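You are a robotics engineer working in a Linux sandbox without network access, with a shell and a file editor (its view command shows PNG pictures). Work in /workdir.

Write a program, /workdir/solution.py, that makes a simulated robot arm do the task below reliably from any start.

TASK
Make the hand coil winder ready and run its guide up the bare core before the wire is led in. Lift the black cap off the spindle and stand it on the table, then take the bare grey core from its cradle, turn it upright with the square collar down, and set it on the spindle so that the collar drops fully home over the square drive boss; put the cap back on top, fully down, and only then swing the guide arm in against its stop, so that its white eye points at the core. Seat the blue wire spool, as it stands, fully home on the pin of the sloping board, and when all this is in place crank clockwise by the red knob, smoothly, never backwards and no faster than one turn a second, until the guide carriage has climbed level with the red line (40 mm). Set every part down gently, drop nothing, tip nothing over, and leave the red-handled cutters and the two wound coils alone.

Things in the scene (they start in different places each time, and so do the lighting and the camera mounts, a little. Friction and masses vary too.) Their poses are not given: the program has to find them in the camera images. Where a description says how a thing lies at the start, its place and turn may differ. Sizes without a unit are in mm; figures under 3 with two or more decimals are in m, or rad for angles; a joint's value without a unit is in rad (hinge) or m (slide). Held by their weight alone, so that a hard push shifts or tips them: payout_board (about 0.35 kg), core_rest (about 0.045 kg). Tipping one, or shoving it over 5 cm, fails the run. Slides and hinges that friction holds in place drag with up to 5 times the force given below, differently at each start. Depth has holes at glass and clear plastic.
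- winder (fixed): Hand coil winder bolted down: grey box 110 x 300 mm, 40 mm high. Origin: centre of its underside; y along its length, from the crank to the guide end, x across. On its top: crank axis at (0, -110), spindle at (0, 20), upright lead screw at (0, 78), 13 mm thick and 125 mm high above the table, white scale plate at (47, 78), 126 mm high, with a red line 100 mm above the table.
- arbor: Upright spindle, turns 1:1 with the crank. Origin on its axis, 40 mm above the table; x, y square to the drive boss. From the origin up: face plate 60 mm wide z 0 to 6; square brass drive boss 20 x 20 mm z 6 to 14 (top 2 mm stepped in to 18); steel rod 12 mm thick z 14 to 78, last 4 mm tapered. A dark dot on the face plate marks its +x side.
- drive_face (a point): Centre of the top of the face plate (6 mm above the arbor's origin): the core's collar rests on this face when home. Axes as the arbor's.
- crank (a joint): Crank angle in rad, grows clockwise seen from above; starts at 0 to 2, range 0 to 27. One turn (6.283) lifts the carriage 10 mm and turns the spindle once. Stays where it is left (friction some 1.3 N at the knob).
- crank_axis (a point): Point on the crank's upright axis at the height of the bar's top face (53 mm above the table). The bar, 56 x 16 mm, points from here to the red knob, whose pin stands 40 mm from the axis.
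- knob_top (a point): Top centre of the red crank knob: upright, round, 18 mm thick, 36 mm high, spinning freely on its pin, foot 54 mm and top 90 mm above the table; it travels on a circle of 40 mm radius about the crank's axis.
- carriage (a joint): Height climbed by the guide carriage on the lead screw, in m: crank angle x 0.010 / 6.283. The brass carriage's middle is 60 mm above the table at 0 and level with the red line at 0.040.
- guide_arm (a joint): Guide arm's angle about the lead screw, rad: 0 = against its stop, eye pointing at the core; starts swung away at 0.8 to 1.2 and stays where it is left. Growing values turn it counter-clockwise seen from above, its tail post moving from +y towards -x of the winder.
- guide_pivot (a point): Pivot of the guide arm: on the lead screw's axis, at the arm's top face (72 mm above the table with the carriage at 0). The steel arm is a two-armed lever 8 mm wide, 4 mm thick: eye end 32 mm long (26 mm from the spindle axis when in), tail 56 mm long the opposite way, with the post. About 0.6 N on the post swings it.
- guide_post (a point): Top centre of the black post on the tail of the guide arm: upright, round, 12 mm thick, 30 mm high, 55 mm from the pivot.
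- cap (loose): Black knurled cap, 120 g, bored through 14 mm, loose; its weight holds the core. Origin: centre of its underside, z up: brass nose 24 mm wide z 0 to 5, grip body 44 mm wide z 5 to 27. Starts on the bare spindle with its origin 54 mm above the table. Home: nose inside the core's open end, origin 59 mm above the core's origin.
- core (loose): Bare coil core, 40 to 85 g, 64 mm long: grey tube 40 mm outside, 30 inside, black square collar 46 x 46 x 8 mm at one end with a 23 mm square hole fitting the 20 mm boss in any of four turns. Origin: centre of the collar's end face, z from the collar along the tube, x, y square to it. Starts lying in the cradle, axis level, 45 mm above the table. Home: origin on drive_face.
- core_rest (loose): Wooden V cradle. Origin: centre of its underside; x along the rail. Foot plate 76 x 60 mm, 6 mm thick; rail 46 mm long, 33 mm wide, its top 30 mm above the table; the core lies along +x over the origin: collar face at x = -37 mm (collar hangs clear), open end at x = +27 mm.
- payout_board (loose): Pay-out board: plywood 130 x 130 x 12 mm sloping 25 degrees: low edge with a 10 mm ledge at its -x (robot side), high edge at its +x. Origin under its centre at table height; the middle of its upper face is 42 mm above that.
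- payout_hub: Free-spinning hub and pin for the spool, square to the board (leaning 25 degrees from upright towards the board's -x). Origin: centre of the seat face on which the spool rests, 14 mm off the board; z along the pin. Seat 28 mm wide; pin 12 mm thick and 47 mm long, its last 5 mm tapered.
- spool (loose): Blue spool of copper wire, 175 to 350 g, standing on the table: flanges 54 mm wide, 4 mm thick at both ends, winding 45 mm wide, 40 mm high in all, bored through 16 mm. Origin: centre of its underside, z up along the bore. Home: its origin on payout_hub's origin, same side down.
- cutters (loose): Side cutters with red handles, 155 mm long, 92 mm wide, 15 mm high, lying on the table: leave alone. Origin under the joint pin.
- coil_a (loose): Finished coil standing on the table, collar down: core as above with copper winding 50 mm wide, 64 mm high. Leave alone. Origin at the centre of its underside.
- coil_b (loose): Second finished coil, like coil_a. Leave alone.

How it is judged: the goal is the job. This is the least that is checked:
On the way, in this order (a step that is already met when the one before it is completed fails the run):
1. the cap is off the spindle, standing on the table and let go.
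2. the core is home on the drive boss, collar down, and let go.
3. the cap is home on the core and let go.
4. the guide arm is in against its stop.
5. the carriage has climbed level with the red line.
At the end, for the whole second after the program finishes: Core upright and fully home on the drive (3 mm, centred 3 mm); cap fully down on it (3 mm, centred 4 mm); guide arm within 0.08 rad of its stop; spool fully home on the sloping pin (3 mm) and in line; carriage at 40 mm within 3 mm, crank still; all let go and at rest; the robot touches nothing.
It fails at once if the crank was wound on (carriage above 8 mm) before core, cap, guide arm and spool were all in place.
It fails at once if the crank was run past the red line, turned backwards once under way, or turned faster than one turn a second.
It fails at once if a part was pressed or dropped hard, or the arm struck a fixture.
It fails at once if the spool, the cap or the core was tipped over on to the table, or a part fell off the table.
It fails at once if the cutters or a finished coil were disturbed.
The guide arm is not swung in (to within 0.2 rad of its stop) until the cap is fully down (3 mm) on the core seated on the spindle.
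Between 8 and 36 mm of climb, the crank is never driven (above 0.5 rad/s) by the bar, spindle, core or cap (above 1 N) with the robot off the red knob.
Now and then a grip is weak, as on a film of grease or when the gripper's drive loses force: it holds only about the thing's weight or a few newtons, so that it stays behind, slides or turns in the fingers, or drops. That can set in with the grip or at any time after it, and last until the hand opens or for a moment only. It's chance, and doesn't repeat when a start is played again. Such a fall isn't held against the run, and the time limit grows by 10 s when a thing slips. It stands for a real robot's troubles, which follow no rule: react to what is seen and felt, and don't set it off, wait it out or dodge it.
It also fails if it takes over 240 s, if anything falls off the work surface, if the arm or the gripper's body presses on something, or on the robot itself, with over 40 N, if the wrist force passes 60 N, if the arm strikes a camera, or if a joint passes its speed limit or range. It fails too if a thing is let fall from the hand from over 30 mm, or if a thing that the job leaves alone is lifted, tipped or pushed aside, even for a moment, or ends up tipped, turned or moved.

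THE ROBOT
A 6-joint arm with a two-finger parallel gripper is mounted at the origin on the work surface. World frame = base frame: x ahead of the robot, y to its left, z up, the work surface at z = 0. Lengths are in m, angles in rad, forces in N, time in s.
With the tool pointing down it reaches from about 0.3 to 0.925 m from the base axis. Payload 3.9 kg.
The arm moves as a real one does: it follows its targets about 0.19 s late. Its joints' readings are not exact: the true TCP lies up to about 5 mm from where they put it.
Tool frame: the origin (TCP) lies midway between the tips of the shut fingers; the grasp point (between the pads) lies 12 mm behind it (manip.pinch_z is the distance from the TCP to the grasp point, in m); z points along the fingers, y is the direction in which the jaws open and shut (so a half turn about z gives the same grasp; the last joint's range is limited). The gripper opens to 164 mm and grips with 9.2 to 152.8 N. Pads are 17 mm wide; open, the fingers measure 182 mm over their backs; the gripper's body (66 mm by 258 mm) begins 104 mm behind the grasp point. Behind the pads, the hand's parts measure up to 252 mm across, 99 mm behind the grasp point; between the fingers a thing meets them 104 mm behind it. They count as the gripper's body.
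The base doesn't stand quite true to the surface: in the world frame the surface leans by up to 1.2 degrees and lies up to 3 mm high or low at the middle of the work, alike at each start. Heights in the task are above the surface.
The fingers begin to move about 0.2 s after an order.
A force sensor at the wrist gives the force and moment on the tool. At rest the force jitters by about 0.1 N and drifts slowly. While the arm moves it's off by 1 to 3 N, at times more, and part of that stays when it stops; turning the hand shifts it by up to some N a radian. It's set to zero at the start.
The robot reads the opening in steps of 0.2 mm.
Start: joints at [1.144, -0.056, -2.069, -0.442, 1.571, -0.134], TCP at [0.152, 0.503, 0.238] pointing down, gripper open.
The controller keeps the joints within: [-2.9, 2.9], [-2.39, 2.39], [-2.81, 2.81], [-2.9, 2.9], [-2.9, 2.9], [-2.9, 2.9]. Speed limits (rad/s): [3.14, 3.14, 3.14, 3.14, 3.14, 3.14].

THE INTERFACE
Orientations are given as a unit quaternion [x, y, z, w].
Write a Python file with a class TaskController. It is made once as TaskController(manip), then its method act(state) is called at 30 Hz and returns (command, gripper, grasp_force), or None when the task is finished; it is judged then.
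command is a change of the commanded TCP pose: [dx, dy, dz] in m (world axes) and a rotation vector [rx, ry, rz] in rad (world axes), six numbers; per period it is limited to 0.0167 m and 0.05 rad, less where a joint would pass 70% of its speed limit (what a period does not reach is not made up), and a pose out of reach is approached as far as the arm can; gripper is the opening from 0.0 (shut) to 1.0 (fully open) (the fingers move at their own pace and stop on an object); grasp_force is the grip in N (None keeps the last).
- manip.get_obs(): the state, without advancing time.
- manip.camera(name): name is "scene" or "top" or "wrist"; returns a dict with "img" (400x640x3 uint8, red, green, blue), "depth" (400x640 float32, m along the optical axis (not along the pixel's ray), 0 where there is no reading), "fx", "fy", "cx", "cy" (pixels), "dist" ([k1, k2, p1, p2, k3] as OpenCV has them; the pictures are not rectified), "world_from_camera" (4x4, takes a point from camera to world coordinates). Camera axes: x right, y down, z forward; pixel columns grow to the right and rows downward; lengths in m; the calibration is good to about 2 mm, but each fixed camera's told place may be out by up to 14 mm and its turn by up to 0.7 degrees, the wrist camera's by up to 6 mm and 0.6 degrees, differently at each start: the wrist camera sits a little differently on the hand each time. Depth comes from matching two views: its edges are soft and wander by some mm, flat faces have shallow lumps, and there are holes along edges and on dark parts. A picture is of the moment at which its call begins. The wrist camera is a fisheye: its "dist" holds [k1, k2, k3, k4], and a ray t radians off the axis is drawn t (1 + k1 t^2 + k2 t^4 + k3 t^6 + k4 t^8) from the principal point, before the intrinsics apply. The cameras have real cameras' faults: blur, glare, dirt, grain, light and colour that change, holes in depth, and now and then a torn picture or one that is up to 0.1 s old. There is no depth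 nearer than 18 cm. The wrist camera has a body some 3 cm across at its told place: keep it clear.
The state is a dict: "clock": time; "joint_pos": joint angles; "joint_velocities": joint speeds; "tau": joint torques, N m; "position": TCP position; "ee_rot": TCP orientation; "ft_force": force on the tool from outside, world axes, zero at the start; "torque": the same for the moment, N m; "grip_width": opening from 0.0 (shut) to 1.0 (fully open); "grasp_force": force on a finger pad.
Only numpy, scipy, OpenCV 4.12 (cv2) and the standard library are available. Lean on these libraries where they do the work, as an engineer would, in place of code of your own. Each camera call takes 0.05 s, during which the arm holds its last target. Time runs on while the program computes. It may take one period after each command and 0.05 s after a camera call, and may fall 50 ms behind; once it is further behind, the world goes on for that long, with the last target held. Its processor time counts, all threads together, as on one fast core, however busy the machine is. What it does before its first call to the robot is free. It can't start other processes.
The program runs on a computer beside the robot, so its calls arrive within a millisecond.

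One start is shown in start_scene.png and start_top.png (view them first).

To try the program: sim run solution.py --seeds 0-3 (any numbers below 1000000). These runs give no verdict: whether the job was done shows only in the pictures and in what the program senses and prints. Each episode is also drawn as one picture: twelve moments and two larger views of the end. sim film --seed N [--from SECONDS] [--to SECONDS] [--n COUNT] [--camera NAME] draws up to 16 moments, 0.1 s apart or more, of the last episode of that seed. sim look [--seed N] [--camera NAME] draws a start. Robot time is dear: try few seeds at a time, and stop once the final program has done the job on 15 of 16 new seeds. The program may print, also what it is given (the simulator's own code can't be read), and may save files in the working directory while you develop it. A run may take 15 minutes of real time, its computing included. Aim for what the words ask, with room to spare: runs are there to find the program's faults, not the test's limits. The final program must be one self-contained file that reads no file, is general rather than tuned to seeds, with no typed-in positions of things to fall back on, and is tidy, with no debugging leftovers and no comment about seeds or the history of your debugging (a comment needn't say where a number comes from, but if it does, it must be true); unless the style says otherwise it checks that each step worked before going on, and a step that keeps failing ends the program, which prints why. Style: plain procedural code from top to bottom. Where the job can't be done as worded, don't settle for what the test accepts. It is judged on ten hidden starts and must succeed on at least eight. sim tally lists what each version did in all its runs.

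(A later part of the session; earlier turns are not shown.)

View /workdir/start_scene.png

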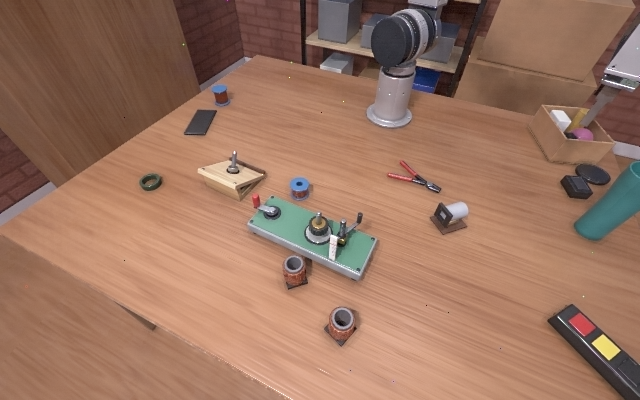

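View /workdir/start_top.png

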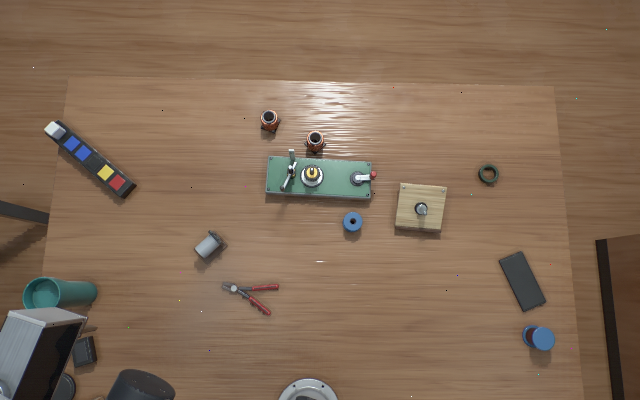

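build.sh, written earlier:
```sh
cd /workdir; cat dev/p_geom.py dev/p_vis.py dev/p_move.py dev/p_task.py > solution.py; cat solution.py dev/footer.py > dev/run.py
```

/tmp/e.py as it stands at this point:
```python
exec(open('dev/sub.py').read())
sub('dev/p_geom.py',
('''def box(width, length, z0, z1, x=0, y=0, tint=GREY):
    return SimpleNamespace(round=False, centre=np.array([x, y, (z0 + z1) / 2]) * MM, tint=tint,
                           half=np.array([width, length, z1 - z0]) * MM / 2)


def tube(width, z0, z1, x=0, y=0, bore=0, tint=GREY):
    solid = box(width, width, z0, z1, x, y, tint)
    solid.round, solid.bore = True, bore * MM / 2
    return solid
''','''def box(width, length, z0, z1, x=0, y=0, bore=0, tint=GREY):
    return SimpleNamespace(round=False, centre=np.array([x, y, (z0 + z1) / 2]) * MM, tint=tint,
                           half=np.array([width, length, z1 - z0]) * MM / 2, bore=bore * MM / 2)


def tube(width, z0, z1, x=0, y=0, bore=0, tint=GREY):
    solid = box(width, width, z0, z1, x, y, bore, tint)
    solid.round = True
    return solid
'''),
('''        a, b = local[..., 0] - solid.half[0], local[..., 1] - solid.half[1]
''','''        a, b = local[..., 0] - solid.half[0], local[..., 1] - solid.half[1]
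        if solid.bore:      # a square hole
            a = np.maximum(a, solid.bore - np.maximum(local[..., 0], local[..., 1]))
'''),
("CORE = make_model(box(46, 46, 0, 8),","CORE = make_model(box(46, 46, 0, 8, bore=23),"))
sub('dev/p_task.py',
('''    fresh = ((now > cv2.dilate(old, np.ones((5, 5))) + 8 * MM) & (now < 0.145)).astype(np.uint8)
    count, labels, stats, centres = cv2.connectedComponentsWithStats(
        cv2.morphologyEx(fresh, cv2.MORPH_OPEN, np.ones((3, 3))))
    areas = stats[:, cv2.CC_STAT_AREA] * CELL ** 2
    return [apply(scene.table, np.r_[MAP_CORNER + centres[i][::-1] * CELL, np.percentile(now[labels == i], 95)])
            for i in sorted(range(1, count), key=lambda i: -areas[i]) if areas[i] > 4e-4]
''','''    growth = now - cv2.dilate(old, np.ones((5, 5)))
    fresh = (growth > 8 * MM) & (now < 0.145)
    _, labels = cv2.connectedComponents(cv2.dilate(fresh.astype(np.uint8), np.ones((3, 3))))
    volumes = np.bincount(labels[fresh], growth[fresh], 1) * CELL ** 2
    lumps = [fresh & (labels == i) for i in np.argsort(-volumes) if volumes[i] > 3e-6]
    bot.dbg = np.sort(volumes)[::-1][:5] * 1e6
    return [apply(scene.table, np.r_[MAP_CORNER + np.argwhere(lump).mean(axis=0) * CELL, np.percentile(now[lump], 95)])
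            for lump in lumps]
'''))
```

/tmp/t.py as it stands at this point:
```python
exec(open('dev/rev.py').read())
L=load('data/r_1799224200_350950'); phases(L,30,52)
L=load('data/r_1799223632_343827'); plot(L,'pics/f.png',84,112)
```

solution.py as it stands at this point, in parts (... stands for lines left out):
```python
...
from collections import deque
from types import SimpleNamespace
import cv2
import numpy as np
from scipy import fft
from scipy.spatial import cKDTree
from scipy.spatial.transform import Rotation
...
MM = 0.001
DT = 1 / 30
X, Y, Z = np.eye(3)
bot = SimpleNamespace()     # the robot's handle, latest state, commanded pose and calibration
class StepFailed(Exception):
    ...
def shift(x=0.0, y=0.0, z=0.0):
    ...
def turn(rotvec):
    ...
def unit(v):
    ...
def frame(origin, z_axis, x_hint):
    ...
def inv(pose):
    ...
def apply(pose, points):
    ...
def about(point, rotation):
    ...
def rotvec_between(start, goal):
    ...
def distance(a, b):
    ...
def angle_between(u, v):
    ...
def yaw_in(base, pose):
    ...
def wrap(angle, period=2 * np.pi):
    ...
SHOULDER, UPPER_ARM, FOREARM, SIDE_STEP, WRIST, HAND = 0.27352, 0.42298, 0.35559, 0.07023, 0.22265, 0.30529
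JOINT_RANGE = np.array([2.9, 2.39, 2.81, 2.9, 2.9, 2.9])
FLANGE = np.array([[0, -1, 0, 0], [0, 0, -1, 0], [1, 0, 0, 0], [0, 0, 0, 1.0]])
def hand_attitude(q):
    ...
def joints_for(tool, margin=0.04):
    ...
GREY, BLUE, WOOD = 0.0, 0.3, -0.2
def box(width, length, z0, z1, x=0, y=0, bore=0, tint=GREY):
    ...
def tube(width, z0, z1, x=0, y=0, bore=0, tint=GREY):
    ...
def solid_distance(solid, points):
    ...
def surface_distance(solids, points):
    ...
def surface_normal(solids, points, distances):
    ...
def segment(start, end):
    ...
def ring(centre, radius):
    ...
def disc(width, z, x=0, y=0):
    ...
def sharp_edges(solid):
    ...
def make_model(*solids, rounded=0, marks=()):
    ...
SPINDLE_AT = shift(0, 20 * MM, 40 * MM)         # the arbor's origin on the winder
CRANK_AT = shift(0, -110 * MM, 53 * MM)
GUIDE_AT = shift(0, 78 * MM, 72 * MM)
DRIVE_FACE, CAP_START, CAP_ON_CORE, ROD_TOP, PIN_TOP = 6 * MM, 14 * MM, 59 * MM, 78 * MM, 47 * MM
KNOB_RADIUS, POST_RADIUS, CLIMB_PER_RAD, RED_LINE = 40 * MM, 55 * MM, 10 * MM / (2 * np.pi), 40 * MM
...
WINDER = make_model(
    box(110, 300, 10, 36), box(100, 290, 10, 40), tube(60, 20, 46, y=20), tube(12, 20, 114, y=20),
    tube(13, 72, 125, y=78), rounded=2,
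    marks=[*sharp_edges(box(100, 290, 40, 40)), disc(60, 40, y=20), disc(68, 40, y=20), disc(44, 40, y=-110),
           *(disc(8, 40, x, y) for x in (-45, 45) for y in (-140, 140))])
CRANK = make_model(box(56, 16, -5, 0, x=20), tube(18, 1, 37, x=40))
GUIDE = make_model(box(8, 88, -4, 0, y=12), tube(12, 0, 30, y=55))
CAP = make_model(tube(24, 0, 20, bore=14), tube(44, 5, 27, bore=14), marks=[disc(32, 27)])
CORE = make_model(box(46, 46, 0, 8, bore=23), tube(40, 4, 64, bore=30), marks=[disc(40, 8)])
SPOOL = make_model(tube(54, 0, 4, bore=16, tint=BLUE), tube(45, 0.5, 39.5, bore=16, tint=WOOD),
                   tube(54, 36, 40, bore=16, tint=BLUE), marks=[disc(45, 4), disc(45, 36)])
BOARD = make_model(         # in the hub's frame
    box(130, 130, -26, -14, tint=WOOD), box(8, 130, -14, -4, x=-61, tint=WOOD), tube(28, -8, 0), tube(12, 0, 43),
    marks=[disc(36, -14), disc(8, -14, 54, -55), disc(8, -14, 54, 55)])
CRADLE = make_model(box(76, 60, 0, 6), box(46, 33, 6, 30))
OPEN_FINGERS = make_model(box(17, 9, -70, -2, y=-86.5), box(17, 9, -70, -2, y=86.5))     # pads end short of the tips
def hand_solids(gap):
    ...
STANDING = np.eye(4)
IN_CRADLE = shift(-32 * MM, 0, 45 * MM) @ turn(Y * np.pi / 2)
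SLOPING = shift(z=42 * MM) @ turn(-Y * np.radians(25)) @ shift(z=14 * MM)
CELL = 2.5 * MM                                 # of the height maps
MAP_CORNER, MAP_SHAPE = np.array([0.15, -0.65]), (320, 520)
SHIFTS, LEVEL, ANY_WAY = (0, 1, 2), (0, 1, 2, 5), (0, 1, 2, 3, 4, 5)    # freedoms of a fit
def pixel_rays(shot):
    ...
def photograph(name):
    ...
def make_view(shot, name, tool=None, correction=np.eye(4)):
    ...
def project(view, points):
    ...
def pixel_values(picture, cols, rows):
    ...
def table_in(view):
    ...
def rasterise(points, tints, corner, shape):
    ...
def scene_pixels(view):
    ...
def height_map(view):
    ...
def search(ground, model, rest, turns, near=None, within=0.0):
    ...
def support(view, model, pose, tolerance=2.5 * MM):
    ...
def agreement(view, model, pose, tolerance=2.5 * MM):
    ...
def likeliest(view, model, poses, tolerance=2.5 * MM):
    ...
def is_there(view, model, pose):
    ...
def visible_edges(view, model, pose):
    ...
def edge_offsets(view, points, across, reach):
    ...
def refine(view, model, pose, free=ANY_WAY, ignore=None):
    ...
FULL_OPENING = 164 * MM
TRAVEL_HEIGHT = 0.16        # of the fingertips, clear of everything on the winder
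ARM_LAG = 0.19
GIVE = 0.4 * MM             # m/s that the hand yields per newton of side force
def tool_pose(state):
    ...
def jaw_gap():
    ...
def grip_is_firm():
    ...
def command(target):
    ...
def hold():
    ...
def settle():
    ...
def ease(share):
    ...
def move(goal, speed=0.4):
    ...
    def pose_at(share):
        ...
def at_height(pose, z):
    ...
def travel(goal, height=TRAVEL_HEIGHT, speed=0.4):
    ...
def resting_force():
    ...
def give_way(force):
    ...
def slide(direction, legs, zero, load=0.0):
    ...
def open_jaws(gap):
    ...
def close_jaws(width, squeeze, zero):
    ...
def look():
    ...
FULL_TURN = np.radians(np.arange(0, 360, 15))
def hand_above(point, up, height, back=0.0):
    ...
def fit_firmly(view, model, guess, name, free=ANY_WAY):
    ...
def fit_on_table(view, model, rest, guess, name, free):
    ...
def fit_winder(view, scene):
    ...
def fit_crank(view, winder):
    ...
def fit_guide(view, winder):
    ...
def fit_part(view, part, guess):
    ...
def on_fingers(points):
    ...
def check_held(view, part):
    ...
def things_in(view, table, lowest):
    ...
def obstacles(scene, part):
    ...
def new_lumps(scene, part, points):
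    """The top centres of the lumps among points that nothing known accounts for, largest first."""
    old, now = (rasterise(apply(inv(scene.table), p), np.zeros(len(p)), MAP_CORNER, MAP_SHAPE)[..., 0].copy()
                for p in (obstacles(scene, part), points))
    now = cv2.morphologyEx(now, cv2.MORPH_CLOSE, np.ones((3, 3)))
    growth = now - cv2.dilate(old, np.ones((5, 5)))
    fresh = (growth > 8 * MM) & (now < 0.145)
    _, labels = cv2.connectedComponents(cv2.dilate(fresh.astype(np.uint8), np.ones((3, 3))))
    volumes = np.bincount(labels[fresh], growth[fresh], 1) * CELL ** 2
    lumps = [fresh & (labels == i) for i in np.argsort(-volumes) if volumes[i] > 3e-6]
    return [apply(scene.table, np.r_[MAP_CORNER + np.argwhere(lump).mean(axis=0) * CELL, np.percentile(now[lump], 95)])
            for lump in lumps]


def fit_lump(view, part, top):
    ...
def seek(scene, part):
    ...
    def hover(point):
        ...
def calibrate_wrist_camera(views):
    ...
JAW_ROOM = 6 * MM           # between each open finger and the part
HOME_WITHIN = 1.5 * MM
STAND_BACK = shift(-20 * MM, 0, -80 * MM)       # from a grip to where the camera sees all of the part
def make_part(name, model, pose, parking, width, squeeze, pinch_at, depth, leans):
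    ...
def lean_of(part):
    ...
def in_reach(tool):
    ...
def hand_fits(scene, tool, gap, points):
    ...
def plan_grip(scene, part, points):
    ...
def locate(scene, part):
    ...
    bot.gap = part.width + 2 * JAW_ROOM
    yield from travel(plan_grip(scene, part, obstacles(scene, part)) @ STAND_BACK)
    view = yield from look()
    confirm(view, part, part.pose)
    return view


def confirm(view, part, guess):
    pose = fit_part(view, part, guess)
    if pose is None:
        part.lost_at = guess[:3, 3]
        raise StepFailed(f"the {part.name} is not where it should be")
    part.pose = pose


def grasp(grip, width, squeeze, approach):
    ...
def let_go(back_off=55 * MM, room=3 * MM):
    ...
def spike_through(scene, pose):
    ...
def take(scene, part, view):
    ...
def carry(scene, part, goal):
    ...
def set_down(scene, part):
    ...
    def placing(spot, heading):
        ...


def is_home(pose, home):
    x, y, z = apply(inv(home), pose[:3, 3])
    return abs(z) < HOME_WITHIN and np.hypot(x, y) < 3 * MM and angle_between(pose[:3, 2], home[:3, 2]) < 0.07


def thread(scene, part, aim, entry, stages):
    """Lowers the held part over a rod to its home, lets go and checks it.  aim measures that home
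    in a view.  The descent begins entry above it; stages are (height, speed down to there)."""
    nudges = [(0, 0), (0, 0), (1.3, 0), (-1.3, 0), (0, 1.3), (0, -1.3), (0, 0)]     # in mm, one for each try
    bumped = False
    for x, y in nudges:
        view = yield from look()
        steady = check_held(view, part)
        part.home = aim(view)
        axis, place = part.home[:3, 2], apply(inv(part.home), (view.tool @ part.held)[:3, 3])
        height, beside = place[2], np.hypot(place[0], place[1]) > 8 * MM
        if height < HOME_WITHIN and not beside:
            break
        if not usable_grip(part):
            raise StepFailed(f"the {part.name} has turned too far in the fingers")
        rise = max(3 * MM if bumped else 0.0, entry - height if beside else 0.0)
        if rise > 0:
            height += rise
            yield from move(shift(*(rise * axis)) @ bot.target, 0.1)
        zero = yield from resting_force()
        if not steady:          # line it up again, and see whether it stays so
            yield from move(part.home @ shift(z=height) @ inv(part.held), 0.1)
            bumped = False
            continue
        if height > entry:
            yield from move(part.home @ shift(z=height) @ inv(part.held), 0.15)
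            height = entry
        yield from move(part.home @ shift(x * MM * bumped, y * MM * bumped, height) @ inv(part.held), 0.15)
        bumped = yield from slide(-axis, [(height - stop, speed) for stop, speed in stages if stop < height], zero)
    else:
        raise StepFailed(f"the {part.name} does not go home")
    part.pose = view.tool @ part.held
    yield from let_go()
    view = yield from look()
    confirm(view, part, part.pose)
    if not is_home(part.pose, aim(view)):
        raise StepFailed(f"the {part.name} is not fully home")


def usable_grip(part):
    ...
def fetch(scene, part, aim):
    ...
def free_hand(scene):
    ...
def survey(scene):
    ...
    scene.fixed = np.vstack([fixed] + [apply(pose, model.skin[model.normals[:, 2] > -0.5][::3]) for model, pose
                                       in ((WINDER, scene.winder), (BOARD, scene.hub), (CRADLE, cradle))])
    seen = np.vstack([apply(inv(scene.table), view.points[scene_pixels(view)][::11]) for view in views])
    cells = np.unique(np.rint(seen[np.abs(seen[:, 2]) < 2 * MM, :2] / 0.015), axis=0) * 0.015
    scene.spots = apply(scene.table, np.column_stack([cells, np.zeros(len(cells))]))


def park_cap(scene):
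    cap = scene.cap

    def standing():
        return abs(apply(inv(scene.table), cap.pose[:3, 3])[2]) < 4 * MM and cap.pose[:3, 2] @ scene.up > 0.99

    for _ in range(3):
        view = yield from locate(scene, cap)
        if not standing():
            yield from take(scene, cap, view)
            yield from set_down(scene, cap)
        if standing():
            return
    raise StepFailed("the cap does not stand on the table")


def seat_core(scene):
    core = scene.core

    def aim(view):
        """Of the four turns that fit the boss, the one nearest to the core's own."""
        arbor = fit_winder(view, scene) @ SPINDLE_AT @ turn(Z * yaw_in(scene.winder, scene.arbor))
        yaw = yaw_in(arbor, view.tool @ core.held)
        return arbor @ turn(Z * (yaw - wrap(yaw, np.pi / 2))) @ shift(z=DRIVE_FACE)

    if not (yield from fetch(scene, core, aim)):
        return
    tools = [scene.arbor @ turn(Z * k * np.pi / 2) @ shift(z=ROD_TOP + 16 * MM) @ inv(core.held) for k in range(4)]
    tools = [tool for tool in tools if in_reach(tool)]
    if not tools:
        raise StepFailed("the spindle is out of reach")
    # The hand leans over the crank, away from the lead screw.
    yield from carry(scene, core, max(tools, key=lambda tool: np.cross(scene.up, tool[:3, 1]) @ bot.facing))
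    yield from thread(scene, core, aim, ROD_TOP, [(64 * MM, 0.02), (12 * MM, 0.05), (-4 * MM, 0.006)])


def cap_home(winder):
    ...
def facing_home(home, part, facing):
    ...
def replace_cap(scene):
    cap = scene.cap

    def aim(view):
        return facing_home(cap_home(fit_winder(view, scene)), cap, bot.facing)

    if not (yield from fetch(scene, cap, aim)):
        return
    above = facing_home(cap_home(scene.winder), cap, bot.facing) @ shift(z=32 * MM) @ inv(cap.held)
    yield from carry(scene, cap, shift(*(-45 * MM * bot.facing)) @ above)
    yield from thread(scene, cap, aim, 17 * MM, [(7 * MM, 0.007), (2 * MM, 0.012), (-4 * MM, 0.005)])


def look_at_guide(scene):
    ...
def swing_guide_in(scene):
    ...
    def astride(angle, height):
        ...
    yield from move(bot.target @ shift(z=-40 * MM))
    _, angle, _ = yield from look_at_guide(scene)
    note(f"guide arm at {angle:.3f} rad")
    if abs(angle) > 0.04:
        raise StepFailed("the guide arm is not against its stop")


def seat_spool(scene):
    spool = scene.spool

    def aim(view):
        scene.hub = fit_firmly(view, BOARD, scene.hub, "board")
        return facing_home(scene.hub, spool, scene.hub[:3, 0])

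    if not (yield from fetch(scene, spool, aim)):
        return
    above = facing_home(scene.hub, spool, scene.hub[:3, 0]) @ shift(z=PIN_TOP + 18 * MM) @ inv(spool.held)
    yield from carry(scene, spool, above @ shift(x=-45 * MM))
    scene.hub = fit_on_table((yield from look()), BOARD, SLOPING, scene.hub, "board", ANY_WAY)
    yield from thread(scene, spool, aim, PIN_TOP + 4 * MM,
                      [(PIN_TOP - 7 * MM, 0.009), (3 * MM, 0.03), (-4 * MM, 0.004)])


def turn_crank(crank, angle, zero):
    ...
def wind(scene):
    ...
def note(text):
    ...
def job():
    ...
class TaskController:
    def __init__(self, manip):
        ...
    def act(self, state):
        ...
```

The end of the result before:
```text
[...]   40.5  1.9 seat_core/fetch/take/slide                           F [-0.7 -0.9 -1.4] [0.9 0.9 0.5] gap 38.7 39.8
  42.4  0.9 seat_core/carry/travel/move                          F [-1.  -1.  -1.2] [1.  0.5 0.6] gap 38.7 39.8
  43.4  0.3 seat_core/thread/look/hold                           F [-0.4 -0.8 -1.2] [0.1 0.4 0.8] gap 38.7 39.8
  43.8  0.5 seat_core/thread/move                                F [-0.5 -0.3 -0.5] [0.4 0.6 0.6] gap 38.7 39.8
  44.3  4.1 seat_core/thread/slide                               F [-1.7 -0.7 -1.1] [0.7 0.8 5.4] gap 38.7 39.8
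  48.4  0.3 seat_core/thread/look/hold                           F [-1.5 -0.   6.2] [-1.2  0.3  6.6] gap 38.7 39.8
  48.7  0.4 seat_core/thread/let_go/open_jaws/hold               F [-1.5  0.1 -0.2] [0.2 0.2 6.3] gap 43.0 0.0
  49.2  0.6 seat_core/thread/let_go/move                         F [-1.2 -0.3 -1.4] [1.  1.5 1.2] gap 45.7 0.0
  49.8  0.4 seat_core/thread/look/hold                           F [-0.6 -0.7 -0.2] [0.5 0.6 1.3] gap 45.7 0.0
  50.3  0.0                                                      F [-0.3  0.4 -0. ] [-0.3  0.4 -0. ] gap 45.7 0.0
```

```bash
cd /workdir && python3 - <<'EOF'
import ast,re
s=open('solution.py').read(); t=ast.parse(s)
names=set()
for n in t.body:
    if isinstance(n,(ast.FunctionDef,ast.ClassDef)): names.add(n.name)
    elif isinstance(n,ast.Assign):
        for x in ast.walk(n.targets[0]):
            if isinstance(x,ast.Name): names.add(x.id)
    elif isinstance(n,(ast.Import,ast.ImportFrom)):
        names|={a.asname or a.name for a in n.names}
print('unused:',[n for n in names if len(re.findall(r'\b'+n+r'\b',s))<2])
for f in ast.walk(t):
    if isinstance(f,ast.FunctionDef):
        st={x.id for x in ast.walk(f) if isinstance(x,ast.Name) and isinstance(x.ctx,ast.Store)}|{a.arg for a in f.args.args}
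        ld={x.id for x in ast.walk(f) if isinstance(x,ast.Name) and isinstance(x.ctx,ast.Load)}
        if st-ld-{'_'}: print(f.name,st-ld-{'_'})
print('long:',[(i+1,len(l)) for i,l in enumerate(s.split('\n')) if len(l)>118]); print(len(s.split('\n')))
print(re.findall(r'.*(?:seed|debug|TODO|open\().*',s))
print([a for a in set(re.findall(r'(?:bot|scene|part)\.(\w+)',s)) if len(re.findall(r'\b'+a+r'\b',s))<2])
EOF
grep -n "#" solution.py | grep -v "^.*# ---"
```

```text
unused: ['TaskController']
thread {'scene'}
long: [(739, 119)]
1318
[]
[]
22:bot = SimpleNamespace()     # the robot's handle, latest state, commanded pose and calibration
90:# Link lengths, fitted to the joint and TCP readings.
122:# A model is a union of boxes and upright tubes, given in mm.  They overlap where they join, so that
123:# a fit finds no false face there.  A solid's tint is its rough (blue - red) / (red + green + blue),
124:# which the search uses to tell like shapes apart.
148:        if solid.bore:      # a square hole
210:SPINDLE_AT = shift(0, 20 * MM, 40 * MM)         # the arbor's origin on the winder
216:# Sizes that the task does not give (rims, rings, bolts, ledge) were measured in wrist pictures.
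228:BOARD = make_model(         # in the hub's frame
232:OPEN_FINGERS = make_model(box(17, 9, -70, -2, y=-86.5), box(17, 9, -70, -2, y=86.5))     # pads end short of the tips
243:# How things rest, relative to the table point under their middle.
251:CELL = 2.5 * MM                                 # of the height maps
253:SHIFTS, LEVEL, ANY_WAY = (0, 1, 2), (0, 1, 2, 5), (0, 1, 2, 3, 4, 5)    # freedoms of a fit
368:    tint_worth = 0.08                           # m of height that one unit of tint counts for
383:    for yaw in turns:       # the squared difference, expanded into four correlations
467:        weights = 0.2 * facing      # less than an edge point, as neighbouring depth errors go together
485:TRAVEL_HEIGHT = 0.16        # of the fingertips, clear of everything on the winder
487:GIVE = 0.4 * MM             # m/s that the hand yields per newton of side force
683:    either_way = not part.round and abs(guess[2, 2]) < 0.3      # a lying core looks much the same reversed
756:    if pose is not None and model is SPOOL and pose[2, 2] < 0:      # its two ends look alike
810:JAW_ROOM = 6 * MM           # between each open finger and the part
812:STAND_BACK = shift(-20 * MM, 0, -80 * MM)       # from a grip to where the camera sees all of the part
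976:            speed = 0.008       # its place in the hand is unknown, so feel for the table
996:    nudges = [(0, 0), (0, 0), (1.3, 0), (-1.3, 0), (0, 1.3), (0, -1.3), (0, 0)]     # in mm, one for each try
1013:        if not steady:          # line it up again, and see whether it stays so
1096:    parking = apply(scene.winder, np.array([-0.15, 0.04, 0]))       # the hand's body clears the spindle there
1153:    # The hand leans over the crank, away from the lead screw.
1207:    last = min(angle, 0.06 - (jaw_gap() / 2 - 6 * MM) / POST_RADIUS)     # leaves the post just short of the stop
1254:            if jaw_gap() < 12 * MM:     # shut beside the knob: opening here could push it back
```

```bash
cd /workdir && cat > /tmp/e.py <<'EOF'
exec(open('dev/sub.py').read())
s=open('dev/p_task.py').read()
s=s.replace("def thread(scene, part,","def thread(part,").replace("yield from thread(scene, ","yield from thread(")
open('dev/p_task.py','w').write(s)
sub('dev/p_task.py',
('''    lumps = [fresh & (labels == i) for i in np.argsort(-volumes) if volumes[i] > 3e-6]
    return [apply(scene.table, np.r_[MAP_CORNER + np.argwhere(lump).mean(axis=0) * CELL, np.percentile(now[lump], 95)])
            for lump in lumps]
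''','''    lumps = [fresh & (labels == i) for i in np.argsort(-volumes) if volumes[i] > 3000 * MM ** 3]
    tops = [np.r_[MAP_CORNER + np.argwhere(lump).mean(axis=0) * CELL, np.percentile(now[lump], 95)] for lump in lumps]
    return [apply(scene.table, top) for top in tops]
'''),
('''def confirm(view, part, guess):
''','''def confirm(view, part, guess):
    """Updates the part's pose, or marks it as lost."""
'''),
('''def park_cap(scene):
''','''def park_cap(scene):
    """One grip is enough, unless the cap has fallen over on the way."""
'''),
('''def seat_core(scene):
''','''def seat_core(scene):
    """The core is gripped at a slant, so that the hand clears the table both before and after turning it."""
'''),
('''def seat_spool(scene):
''','''def seat_spool(scene):
    """The spool is gripped by its top flange, at a slant that leaves the hand near upright over the pin."""
'''),
)
EOF
python3 /tmp/e.py && sh dev/build.sh && nproc && grep -n "thread(" -A1 solution.py && python3 - <<'EOF'
import sys; sys.path.insert(0,'/workdir')
exec(open('dev/rev.py').read())
L=load('data/r_1799223632_343827')
for l in L['log']:
    if 'seat_spool/thread/slide' in l[4]:
        print(np.degrees(np.arccos(-l[1][2,2]))); break
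EOF
```

```text
4
994:def thread(part, aim, entry, stages):
995-    """Lowers the held part over a rod to its home, lets go and checks it.  aim measures that home
--
1158:    yield from thread(core, aim, ROD_TOP, [(64 * MM, 0.02), (12 * MM, 0.05), (-4 * MM, 0.006)])
1159-
--
1183:    yield from thread(cap, aim, 17 * MM, [(7 * MM, 0.007), (2 * MM, 0.012), (-4 * MM, 0.005)])
1184-
--
1239:    yield from thread(spool, aim, PIN_TOP + 4 * MM,
1240-                      [(PIN_TOP - 7 * MM, 0.009), (3 * MM, 0.03), (-4 * MM, 0.004)])
6.126759019374492
```

```bash
cd /workdir && md5sum solution.py && time sim run solution.py --seeds 100-103 2>&1 | tee /tmp/v1.log
```

```text
aa653073dd49c41ffeed319df3511104  solution.py
seed 100: ran (101.9 s, 4.78 s of it while the program computed)
  peaks (forces smoothed over 0.04 s; joint_speed as a share of its limit): {'wrist_N': 15.42, 'joint_speed': 0.44}
  printed:
       8.2 s  survey: done
      20.7 s  park_cap: done
      37.3 s  seat_core: done
      50.8 s  replace_cap: done
      60.9 s  guide arm at 0.003 rad
      60.9 s  swing_guide_in: done
      77.0 s  seat_spool: done
     100.3 s  carriage at 40.2 mm
     100.3 s  wind: done
seed 101: ran (103.02 s, 4.9 s of it while the program computed)
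  peaks (forces smoothed over 0.04 s; joint_speed as a share of its limit): {'wrist_N': 11.77, 'joint_speed': 0.44}
  printed:
       7.8 s  survey: done
      20.6 s  park_cap: done
      37.4 s  seat_core: done
      51.5 s  replace_cap: done
      62.2 s  guide arm at 0.002 rad
      62.2 s  swing_guide_in: done
      78.5 s  seat_spool: done
     101.4 s  carriage at 39.8 mm
     101.4 s  wind: done
seed 102: ran (102.39 s, 4.74 s of it while the program computed)
  peaks (forces smoothed over 0.04 s; joint_speed as a share of its limit): {'wrist_N': 12.19, 'joint_speed': 0.45}
  printed:
       8.5 s  survey: done
      21.1 s  park_cap: done
      38.4 s  seat_core: done
      51.9 s  replace_cap: done
      61.6 s  guide arm at 0.002 rad
      61.6 s  swing_guide_in: done
      77.9 s  seat_spool: done
     100.8 s  carriage at 40.3 mm
     100.8 s  wind: done
seed 103: ran (103.89 s, 4.96 s of it while the program computed)
  peaks (forces smoothed over 0.04 s; joint_speed as a share of its limit): {'wrist_N': 16.16, 'joint_speed': 0.44}
  printed:
       7.8 s  survey: done
      20.6 s  park_cap: done
      37.9 s  seat_core: done
      51.5 s  replace_cap: done
      61.7 s  guide arm at -0.002 rad
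      61.7 s  swing_guide_in: done
      79.0 s  seat_spool: done
     102.2 s  carriage at 39.9 mm
     102.2 s  wind: done
seed 100 drawn, picture: /workdir/pics/film_22_100.png
seed 101 drawn, picture: /workdir/pics/film_22_101.png
seed 102 drawn, picture: /workdir/pics/film_22_102.png
seed 103 drawn, picture: /workdir/pics/film_22_103.png
4 run

real	7m0.981s
user	0m0.112s
sys	0m0.047s
```

View /workdir/pics/film_22_100.png

```bash
cd /workdir && sim film --seed 103 --from 20 --to 103 --n 16 --camera wrist; sim tally | tail -2
```

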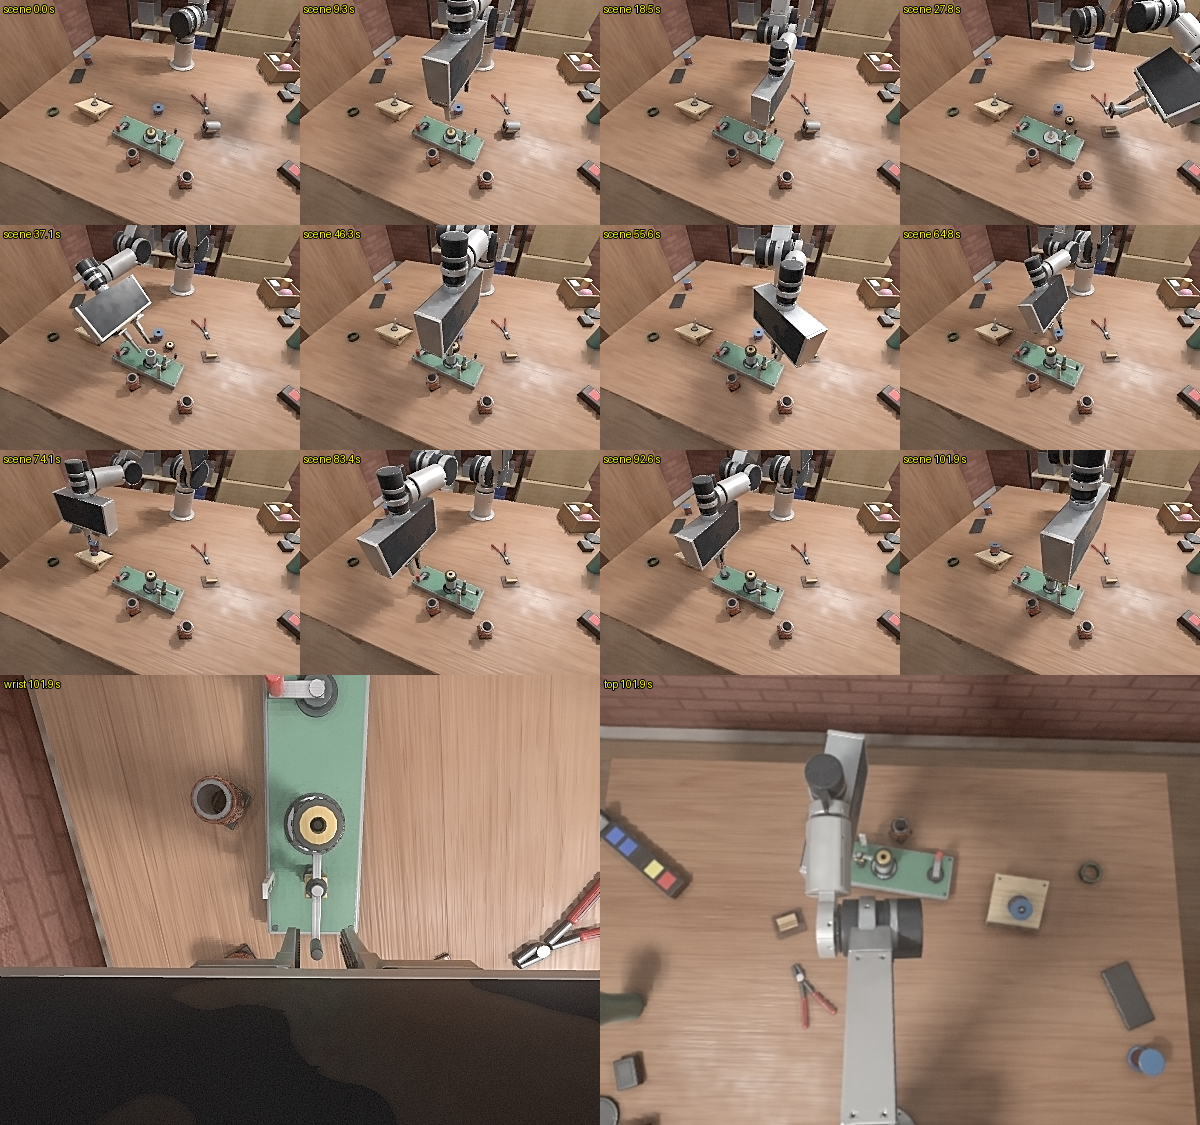

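```text
picture: /workdir/pics/part_1_103.png
version 14, dev/tC.py: 1 runs, on seeds 9; peak wrist force 3 N, highest fall 71 mm, largest shift of a thing to be left alone 0 mm
version 15, solution.py as it stands: 4 runs, on seeds 100-103; peak wrist force 16 N, highest fall 0 mm, largest shift of a thing to be left alone 0 mm
```

View /workdir/pics/part_1_103.png

```bash
cd /workdir && sim run solution.py --seeds 104-107 2>&1 | tee /tmp/v2.log
```

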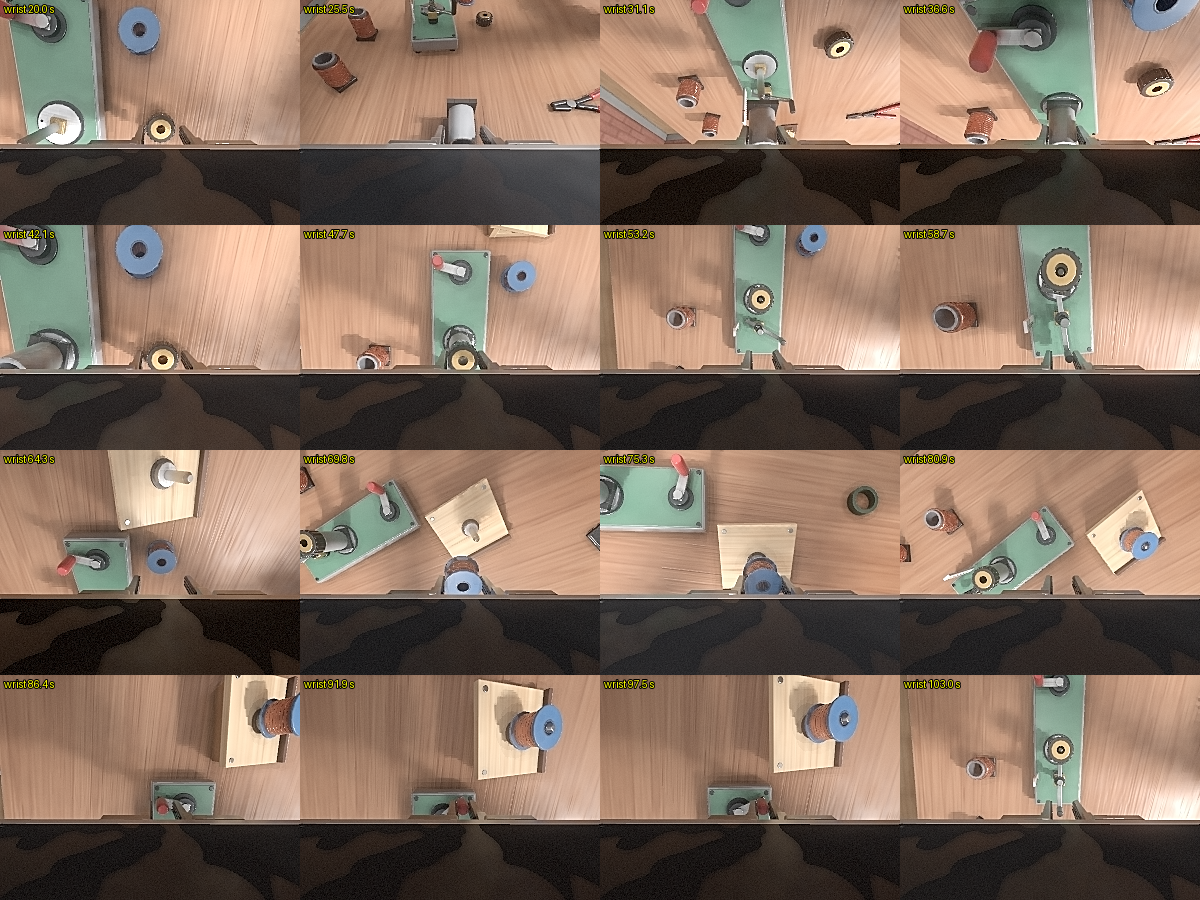

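```text
seed 104: ran (103.09 s, 4.94 s of it while the program computed)
  peaks (forces smoothed over 0.04 s; joint_speed as a share of its limit): {'wrist_N': 17.25, 'joint_speed': 0.45}
  printed:
       8.1 s  survey: done
      20.6 s  park_cap: done
      37.3 s  seat_core: done
      51.5 s  replace_cap: done
      61.9 s  guide arm at 0.002 rad
      61.9 s  swing_guide_in: done
      78.5 s  seat_spool: done
     101.4 s  carriage at 40.2 mm
     101.4 s  wind: done
seed 105: ran (103.08 s, 4.77 s of it while the program computed)
  peaks (forces smoothed over 0.04 s; joint_speed as a share of its limit): {'wrist_N': 16.0, 'joint_speed': 0.45}
  printed:
       7.8 s  survey: done
      20.1 s  park_cap: done
      37.2 s  seat_core: done
      51.1 s  replace_cap: done
      61.3 s  guide arm at -0.003 rad
      61.3 s  swing_guide_in: done
      78.1 s  seat_spool: done
     101.3 s  carriage at 40.3 mm
     101.3 s  wind: done
seed 106: ran (101.36 s, 4.91 s of it while the program computed)
  peaks (forces smoothed over 0.04 s; joint_speed as a share of its limit): {'wrist_N': 10.72, 'joint_speed': 0.45}
  printed:
       8.0 s  survey: done
      20.5 s  park_cap: done
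      37.0 s  seat_core: done
      50.9 s  replace_cap: done
      60.6 s  guide arm at -0.002 rad
      60.6 s  swing_guide_in: done
      77.2 s  seat_spool: done
      99.7 s  carriage at 40.1 mm
      99.7 s  wind: done
seed 107: ran (101.7 s, 4.62 s of it while the program computed)
  peaks (forces smoothed over 0.04 s; joint_speed as a share of its limit): {'wrist_N': 11.0, 'joint_speed': 0.44}
  printed:
       7.9 s  survey: done
      20.4 s  park_cap: done
      37.8 s  seat_core: done
      51.7 s  replace_cap: done
      61.9 s  guide arm at -0.003 rad
      61.9 s  swing_guide_in: done
      77.9 s  seat_spool: done
     100.1 s  carriage at 40.1 mm
     100.1 s  wind: done
seed 104 drawn, picture: /workdir/pics/film_26_104.png
seed 105 drawn, picture: /workdir/pics/film_26_105.png
seed 106 drawn, picture: /workdir/pics/film_26_106.png
seed 107 drawn, picture: /workdir/pics/film_26_107.png
4 run
```

```bash
cd /workdir && sim run solution.py --seeds 108-111 2>&1 | tee /tmp/v3.log
```

```text
seed 108: ran (102.33 s, 4.72 s of it while the program computed)
  peaks (forces smoothed over 0.04 s; joint_speed as a share of its limit): {'wrist_N': 11.42, 'joint_speed': 0.45}
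  printed:
       8.1 s  survey: done
      20.5 s  park_cap: done
      37.2 s  seat_core: done
      50.8 s  replace_cap: done
      61.3 s  guide arm at -0.001 rad
      61.3 s  swing_guide_in: done
      78.0 s  seat_spool: done
     100.8 s  carriage at 40.2 mm
     100.8 s  wind: done
seed 109: ran (104.23 s, 4.92 s of it while the program computed)
  peaks (forces smoothed over 0.04 s; joint_speed as a share of its limit): {'wrist_N': 18.51, 'joint_speed': 0.45}
  printed:
       7.7 s  survey: done
      20.6 s  park_cap: done
      37.8 s  seat_core: done
      51.6 s  replace_cap: done
      62.2 s  guide arm at 0.001 rad
      62.2 s  swing_guide_in: done
      79.2 s  seat_spool: done
     102.6 s  carriage at 39.9 mm
     102.6 s  wind: done
seed 110: ran (110.29 s, 5.54 s of it while the program computed)
  peaks (forces smoothed over 0.04 s; joint_speed as a share of its limit): {'wrist_N': 13.7, 'joint_speed': 0.45}
  printed:
       7.8 s  survey: done
      20.5 s  park_cap: done
      37.8 s  seat_core: done
      45.4 s  replace_cap: the cap is not firmly held
      59.1 s  replace_cap: done
      69.1 s  guide arm at 0.001 rad
      69.1 s  swing_guide_in: done
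      85.4 s  seat_spool: done
     108.6 s  carriage at 40.0 mm
     108.6 s  wind: done
seed 111: ran (107.38 s, 5.25 s of it while the program computed)
  peaks (forces smoothed over 0.04 s; joint_speed as a share of its limit): {'wrist_N': 15.01, 'joint_speed': 0.44}
  printed:
       8.1 s  survey: done
      21.3 s  park_cap: done
      39.4 s  seat_core: done
      53.1 s  replace_cap: done
      62.9 s  guide arm at -0.006 rad
      62.9 s  swing_guide_in: done
      80.0 s  seat_spool: the spool is not fully home
      83.4 s  seat_spool: done
     105.8 s  carriage at 40.1 mm
     105.8 s  wind: done
seed 108 drawn, picture: /workdir/pics/film_30_108.png
seed 109 drawn, picture: /workdir/pics/film_30_109.png
seed 110 drawn, picture: /workdir/pics/film_30_110.png
seed 111 drawn, picture: /workdir/pics/film_30_111.png
4 run
```

```bash
cd /workdir && sim film --seed 111 --from 73 --to 84 --n 16 --camera wrist; sim film --seed 110 --from 42.5 --to 47 --n 12 --camera wrist; sim tally | tail -1
```

```text
picture: /workdir/pics/part_2_111.png
picture: /workdir/pics/part_3_110.png
version 15, solution.py as it stands: 12 runs, on seeds 100-111; peak wrist force 18 N, highest fall 0 mm, largest shift of a thing to be left alone 0 mm
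```

View /workdir/pics/part_2_111.png

View /workdir/pics/part_3_110.png

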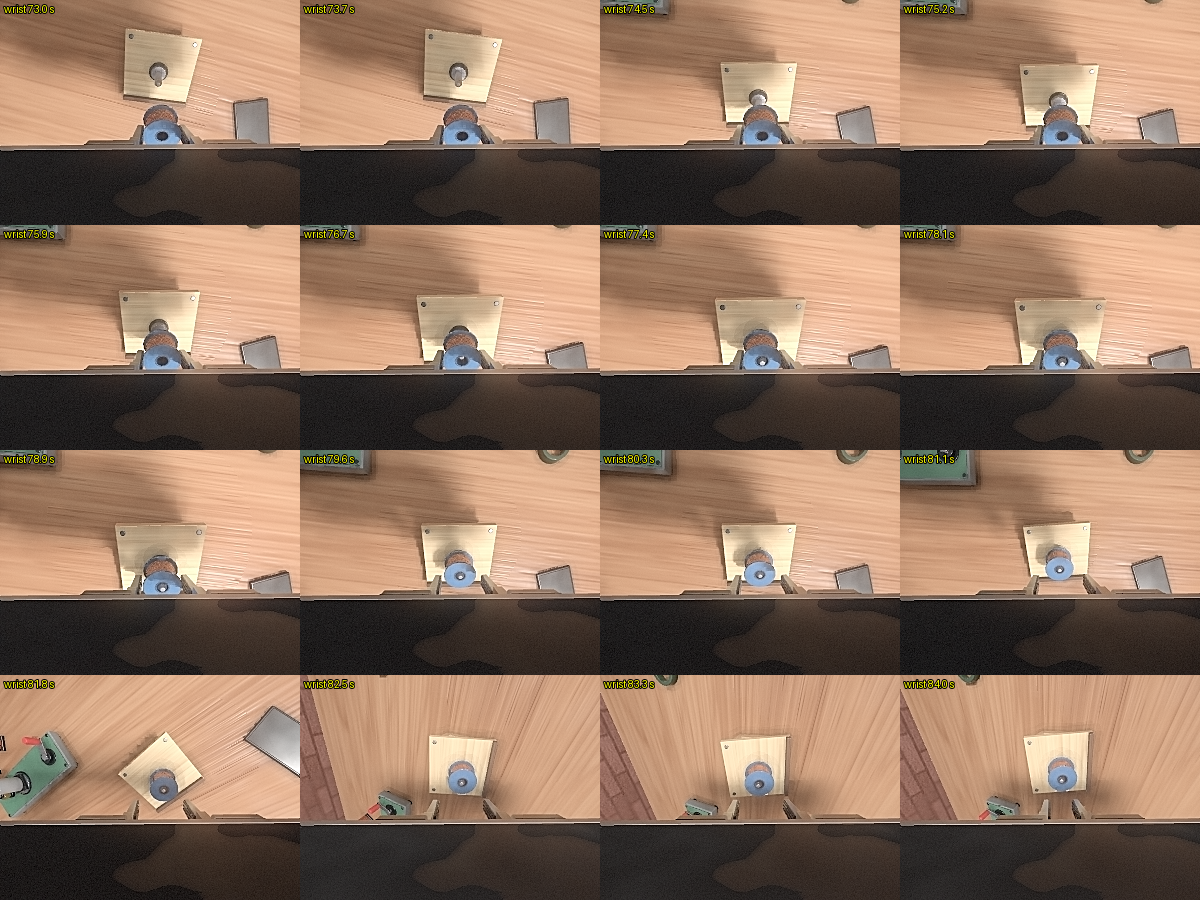

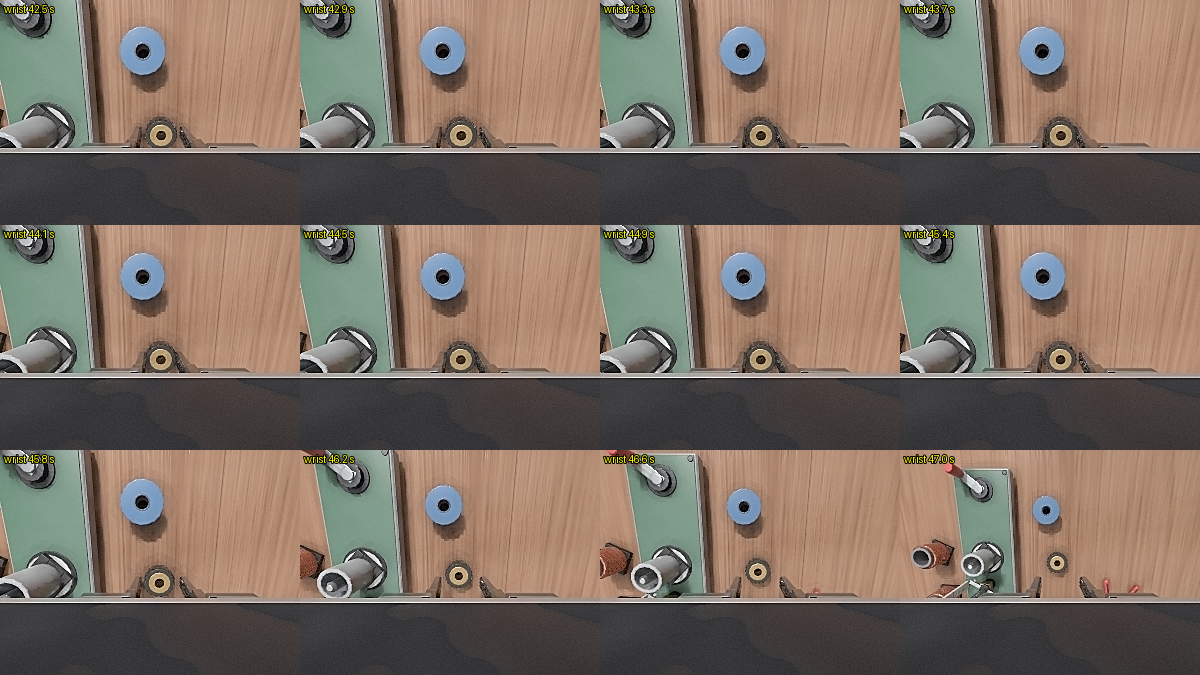

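```bash
cd /workdir && sim run solution.py --seeds 112-115 2>&1 | tee /tmp/v4.log; sim tally; md5sum solution.py
```

```text
seed 112: ran (113.13 s, 4.68 s of it while the program computed)
  peaks (forces smoothed over 0.04 s; joint_speed as a share of its limit): {'wrist_N': 38.5, 'joint_speed': 0.45}
  printed:
       7.5 s  survey: done
      20.2 s  park_cap: done
      37.2 s  seat_core: done
      51.1 s  replace_cap: done
      61.4 s  guide arm at 0.000 rad
      61.4 s  swing_guide_in: done
      78.9 s  seat_spool: done
      95.8 s  wind: the knob slipped in the fingers or jammed
     111.5 s  carriage at 39.7 mm
     111.5 s  wind: done
seed 113: ran (111.43 s, 5.9 s of it while the program computed)
  peaks (forces smoothed over 0.04 s; joint_speed as a share of its limit): {'wrist_N': 12.4, 'joint_speed': 0.45}
  printed:
       8.7 s  survey: done
      21.5 s  park_cap: done
      29.0 s  seat_core: the core is not firmly held
      45.9 s  seat_core: done
      60.1 s  replace_cap: done
      70.8 s  guide arm at -0.001 rad
      70.8 s  swing_guide_in: done
      87.0 s  seat_spool: done
     109.8 s  carriage at 40.4 mm
     109.8 s  wind: done
seed 114: ran (103.51 s, 5.83 s of it while the program computed)
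  peaks (forces smoothed over 0.04 s; joint_speed as a share of its limit): {'wrist_N': 15.53, 'joint_speed': 0.45}
  printed:
       8.3 s  survey: done
      21.5 s  park_cap: done
      38.9 s  seat_core: done
      52.8 s  replace_cap: done
      63.1 s  guide arm at -0.005 rad
      63.1 s  swing_guide_in: done
      79.1 s  seat_spool: done
     102.0 s  carriage at 40.1 mm
     102.0 s  wind: done
seed 115: ran (104.28 s, 5.05 s of it while the program computed)
  peaks (forces smoothed over 0.04 s; joint_speed as a share of its limit): {'wrist_N': 23.95, 'joint_speed': 0.44}
  printed:
       8.4 s  survey: done
      20.7 s  park_cap: done
      38.0 s  seat_core: done
      52.0 s  replace_cap: done
      61.7 s  guide arm at 0.004 rad
      61.7 s  swing_guide_in: done
      78.0 s  seat_spool: the spool is not fully home
      81.0 s  seat_spool: done
     102.8 s  carriage at 39.9 mm
     102.8 s  wind: done
seed 112 drawn, picture: /workdir/pics/film_34_112.png
seed 113 drawn, picture: /workdir/pics/film_34_113.png
seed 114 drawn, picture: /workdir/pics/film_34_114.png
seed 115 drawn, picture: /workdir/pics/film_34_115.png
4 run
versions 1-3: 4 runs
version 4, dev/run.py: 2 runs, on seeds 4-5; peak wrist force 14 N, highest fall 0 mm, largest shift of a thing to be left alone 0 mm
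version 5, dev/run.py: 3 runs, on seeds 5-7; peak wrist force 13 N, highest fall 0 mm, largest shift of a thing to be left alone 0 mm
version 6, dev/tA.py: 1 runs, on seeds 7; peak wrist force 2 N, highest fall 92 mm, largest shift of a thing to be left alone 0 mm
version 7, dev/tC.py: 1 runs, on seeds 9; peak wrist force 2 N, highest fall 36 mm, largest shift of a thing to be left alone 0 mm
version 8, dev/tB.py: 1 runs, on seeds 8; peak wrist force 4 N, highest fall 78 mm, largest shift of a thing to be left alone 0 mm
version 9, dev/tC.py: 1 runs, on seeds 9; peak wrist force 6 N, highest fall 43 mm, largest shift of a thing to be left alone 0 mm
version 10, dev/tA.py: 1 runs, on seeds 7; peak wrist force 6 N, highest fall 103 mm, largest shift of a thing to be left alone 0 mm
version 11, dev/tD.py: 1 runs, on seeds 10; peak wrist force 17 N, highest fall 0 mm, largest shift of a thing to be left alone 0 mm
version 12, dev/tF.py: 1 runs, on seeds 12; peak wrist force 6 N, highest fall 81 mm, largest shift of a thing to be left alone 0 mm
version 13, dev/tE.py: 1 runs, on seeds 11; peak wrist force 6 N, highest fall 119 mm, largest shift of a thing to be left alone 0 mm
version 14, dev/tC.py: 1 runs, on seeds 9; peak wrist force 3 N, highest fall 71 mm, largest shift of a thing to be left alone 0 mm
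version 15, solution.py as it stands: 16 runs, on seeds 100-115; peak wrist force 38 N, highest fall 0 mm, largest shift of a thing to be left alone 0 mm
aa653073dd49c41ffeed319df3511104  solution.py
```

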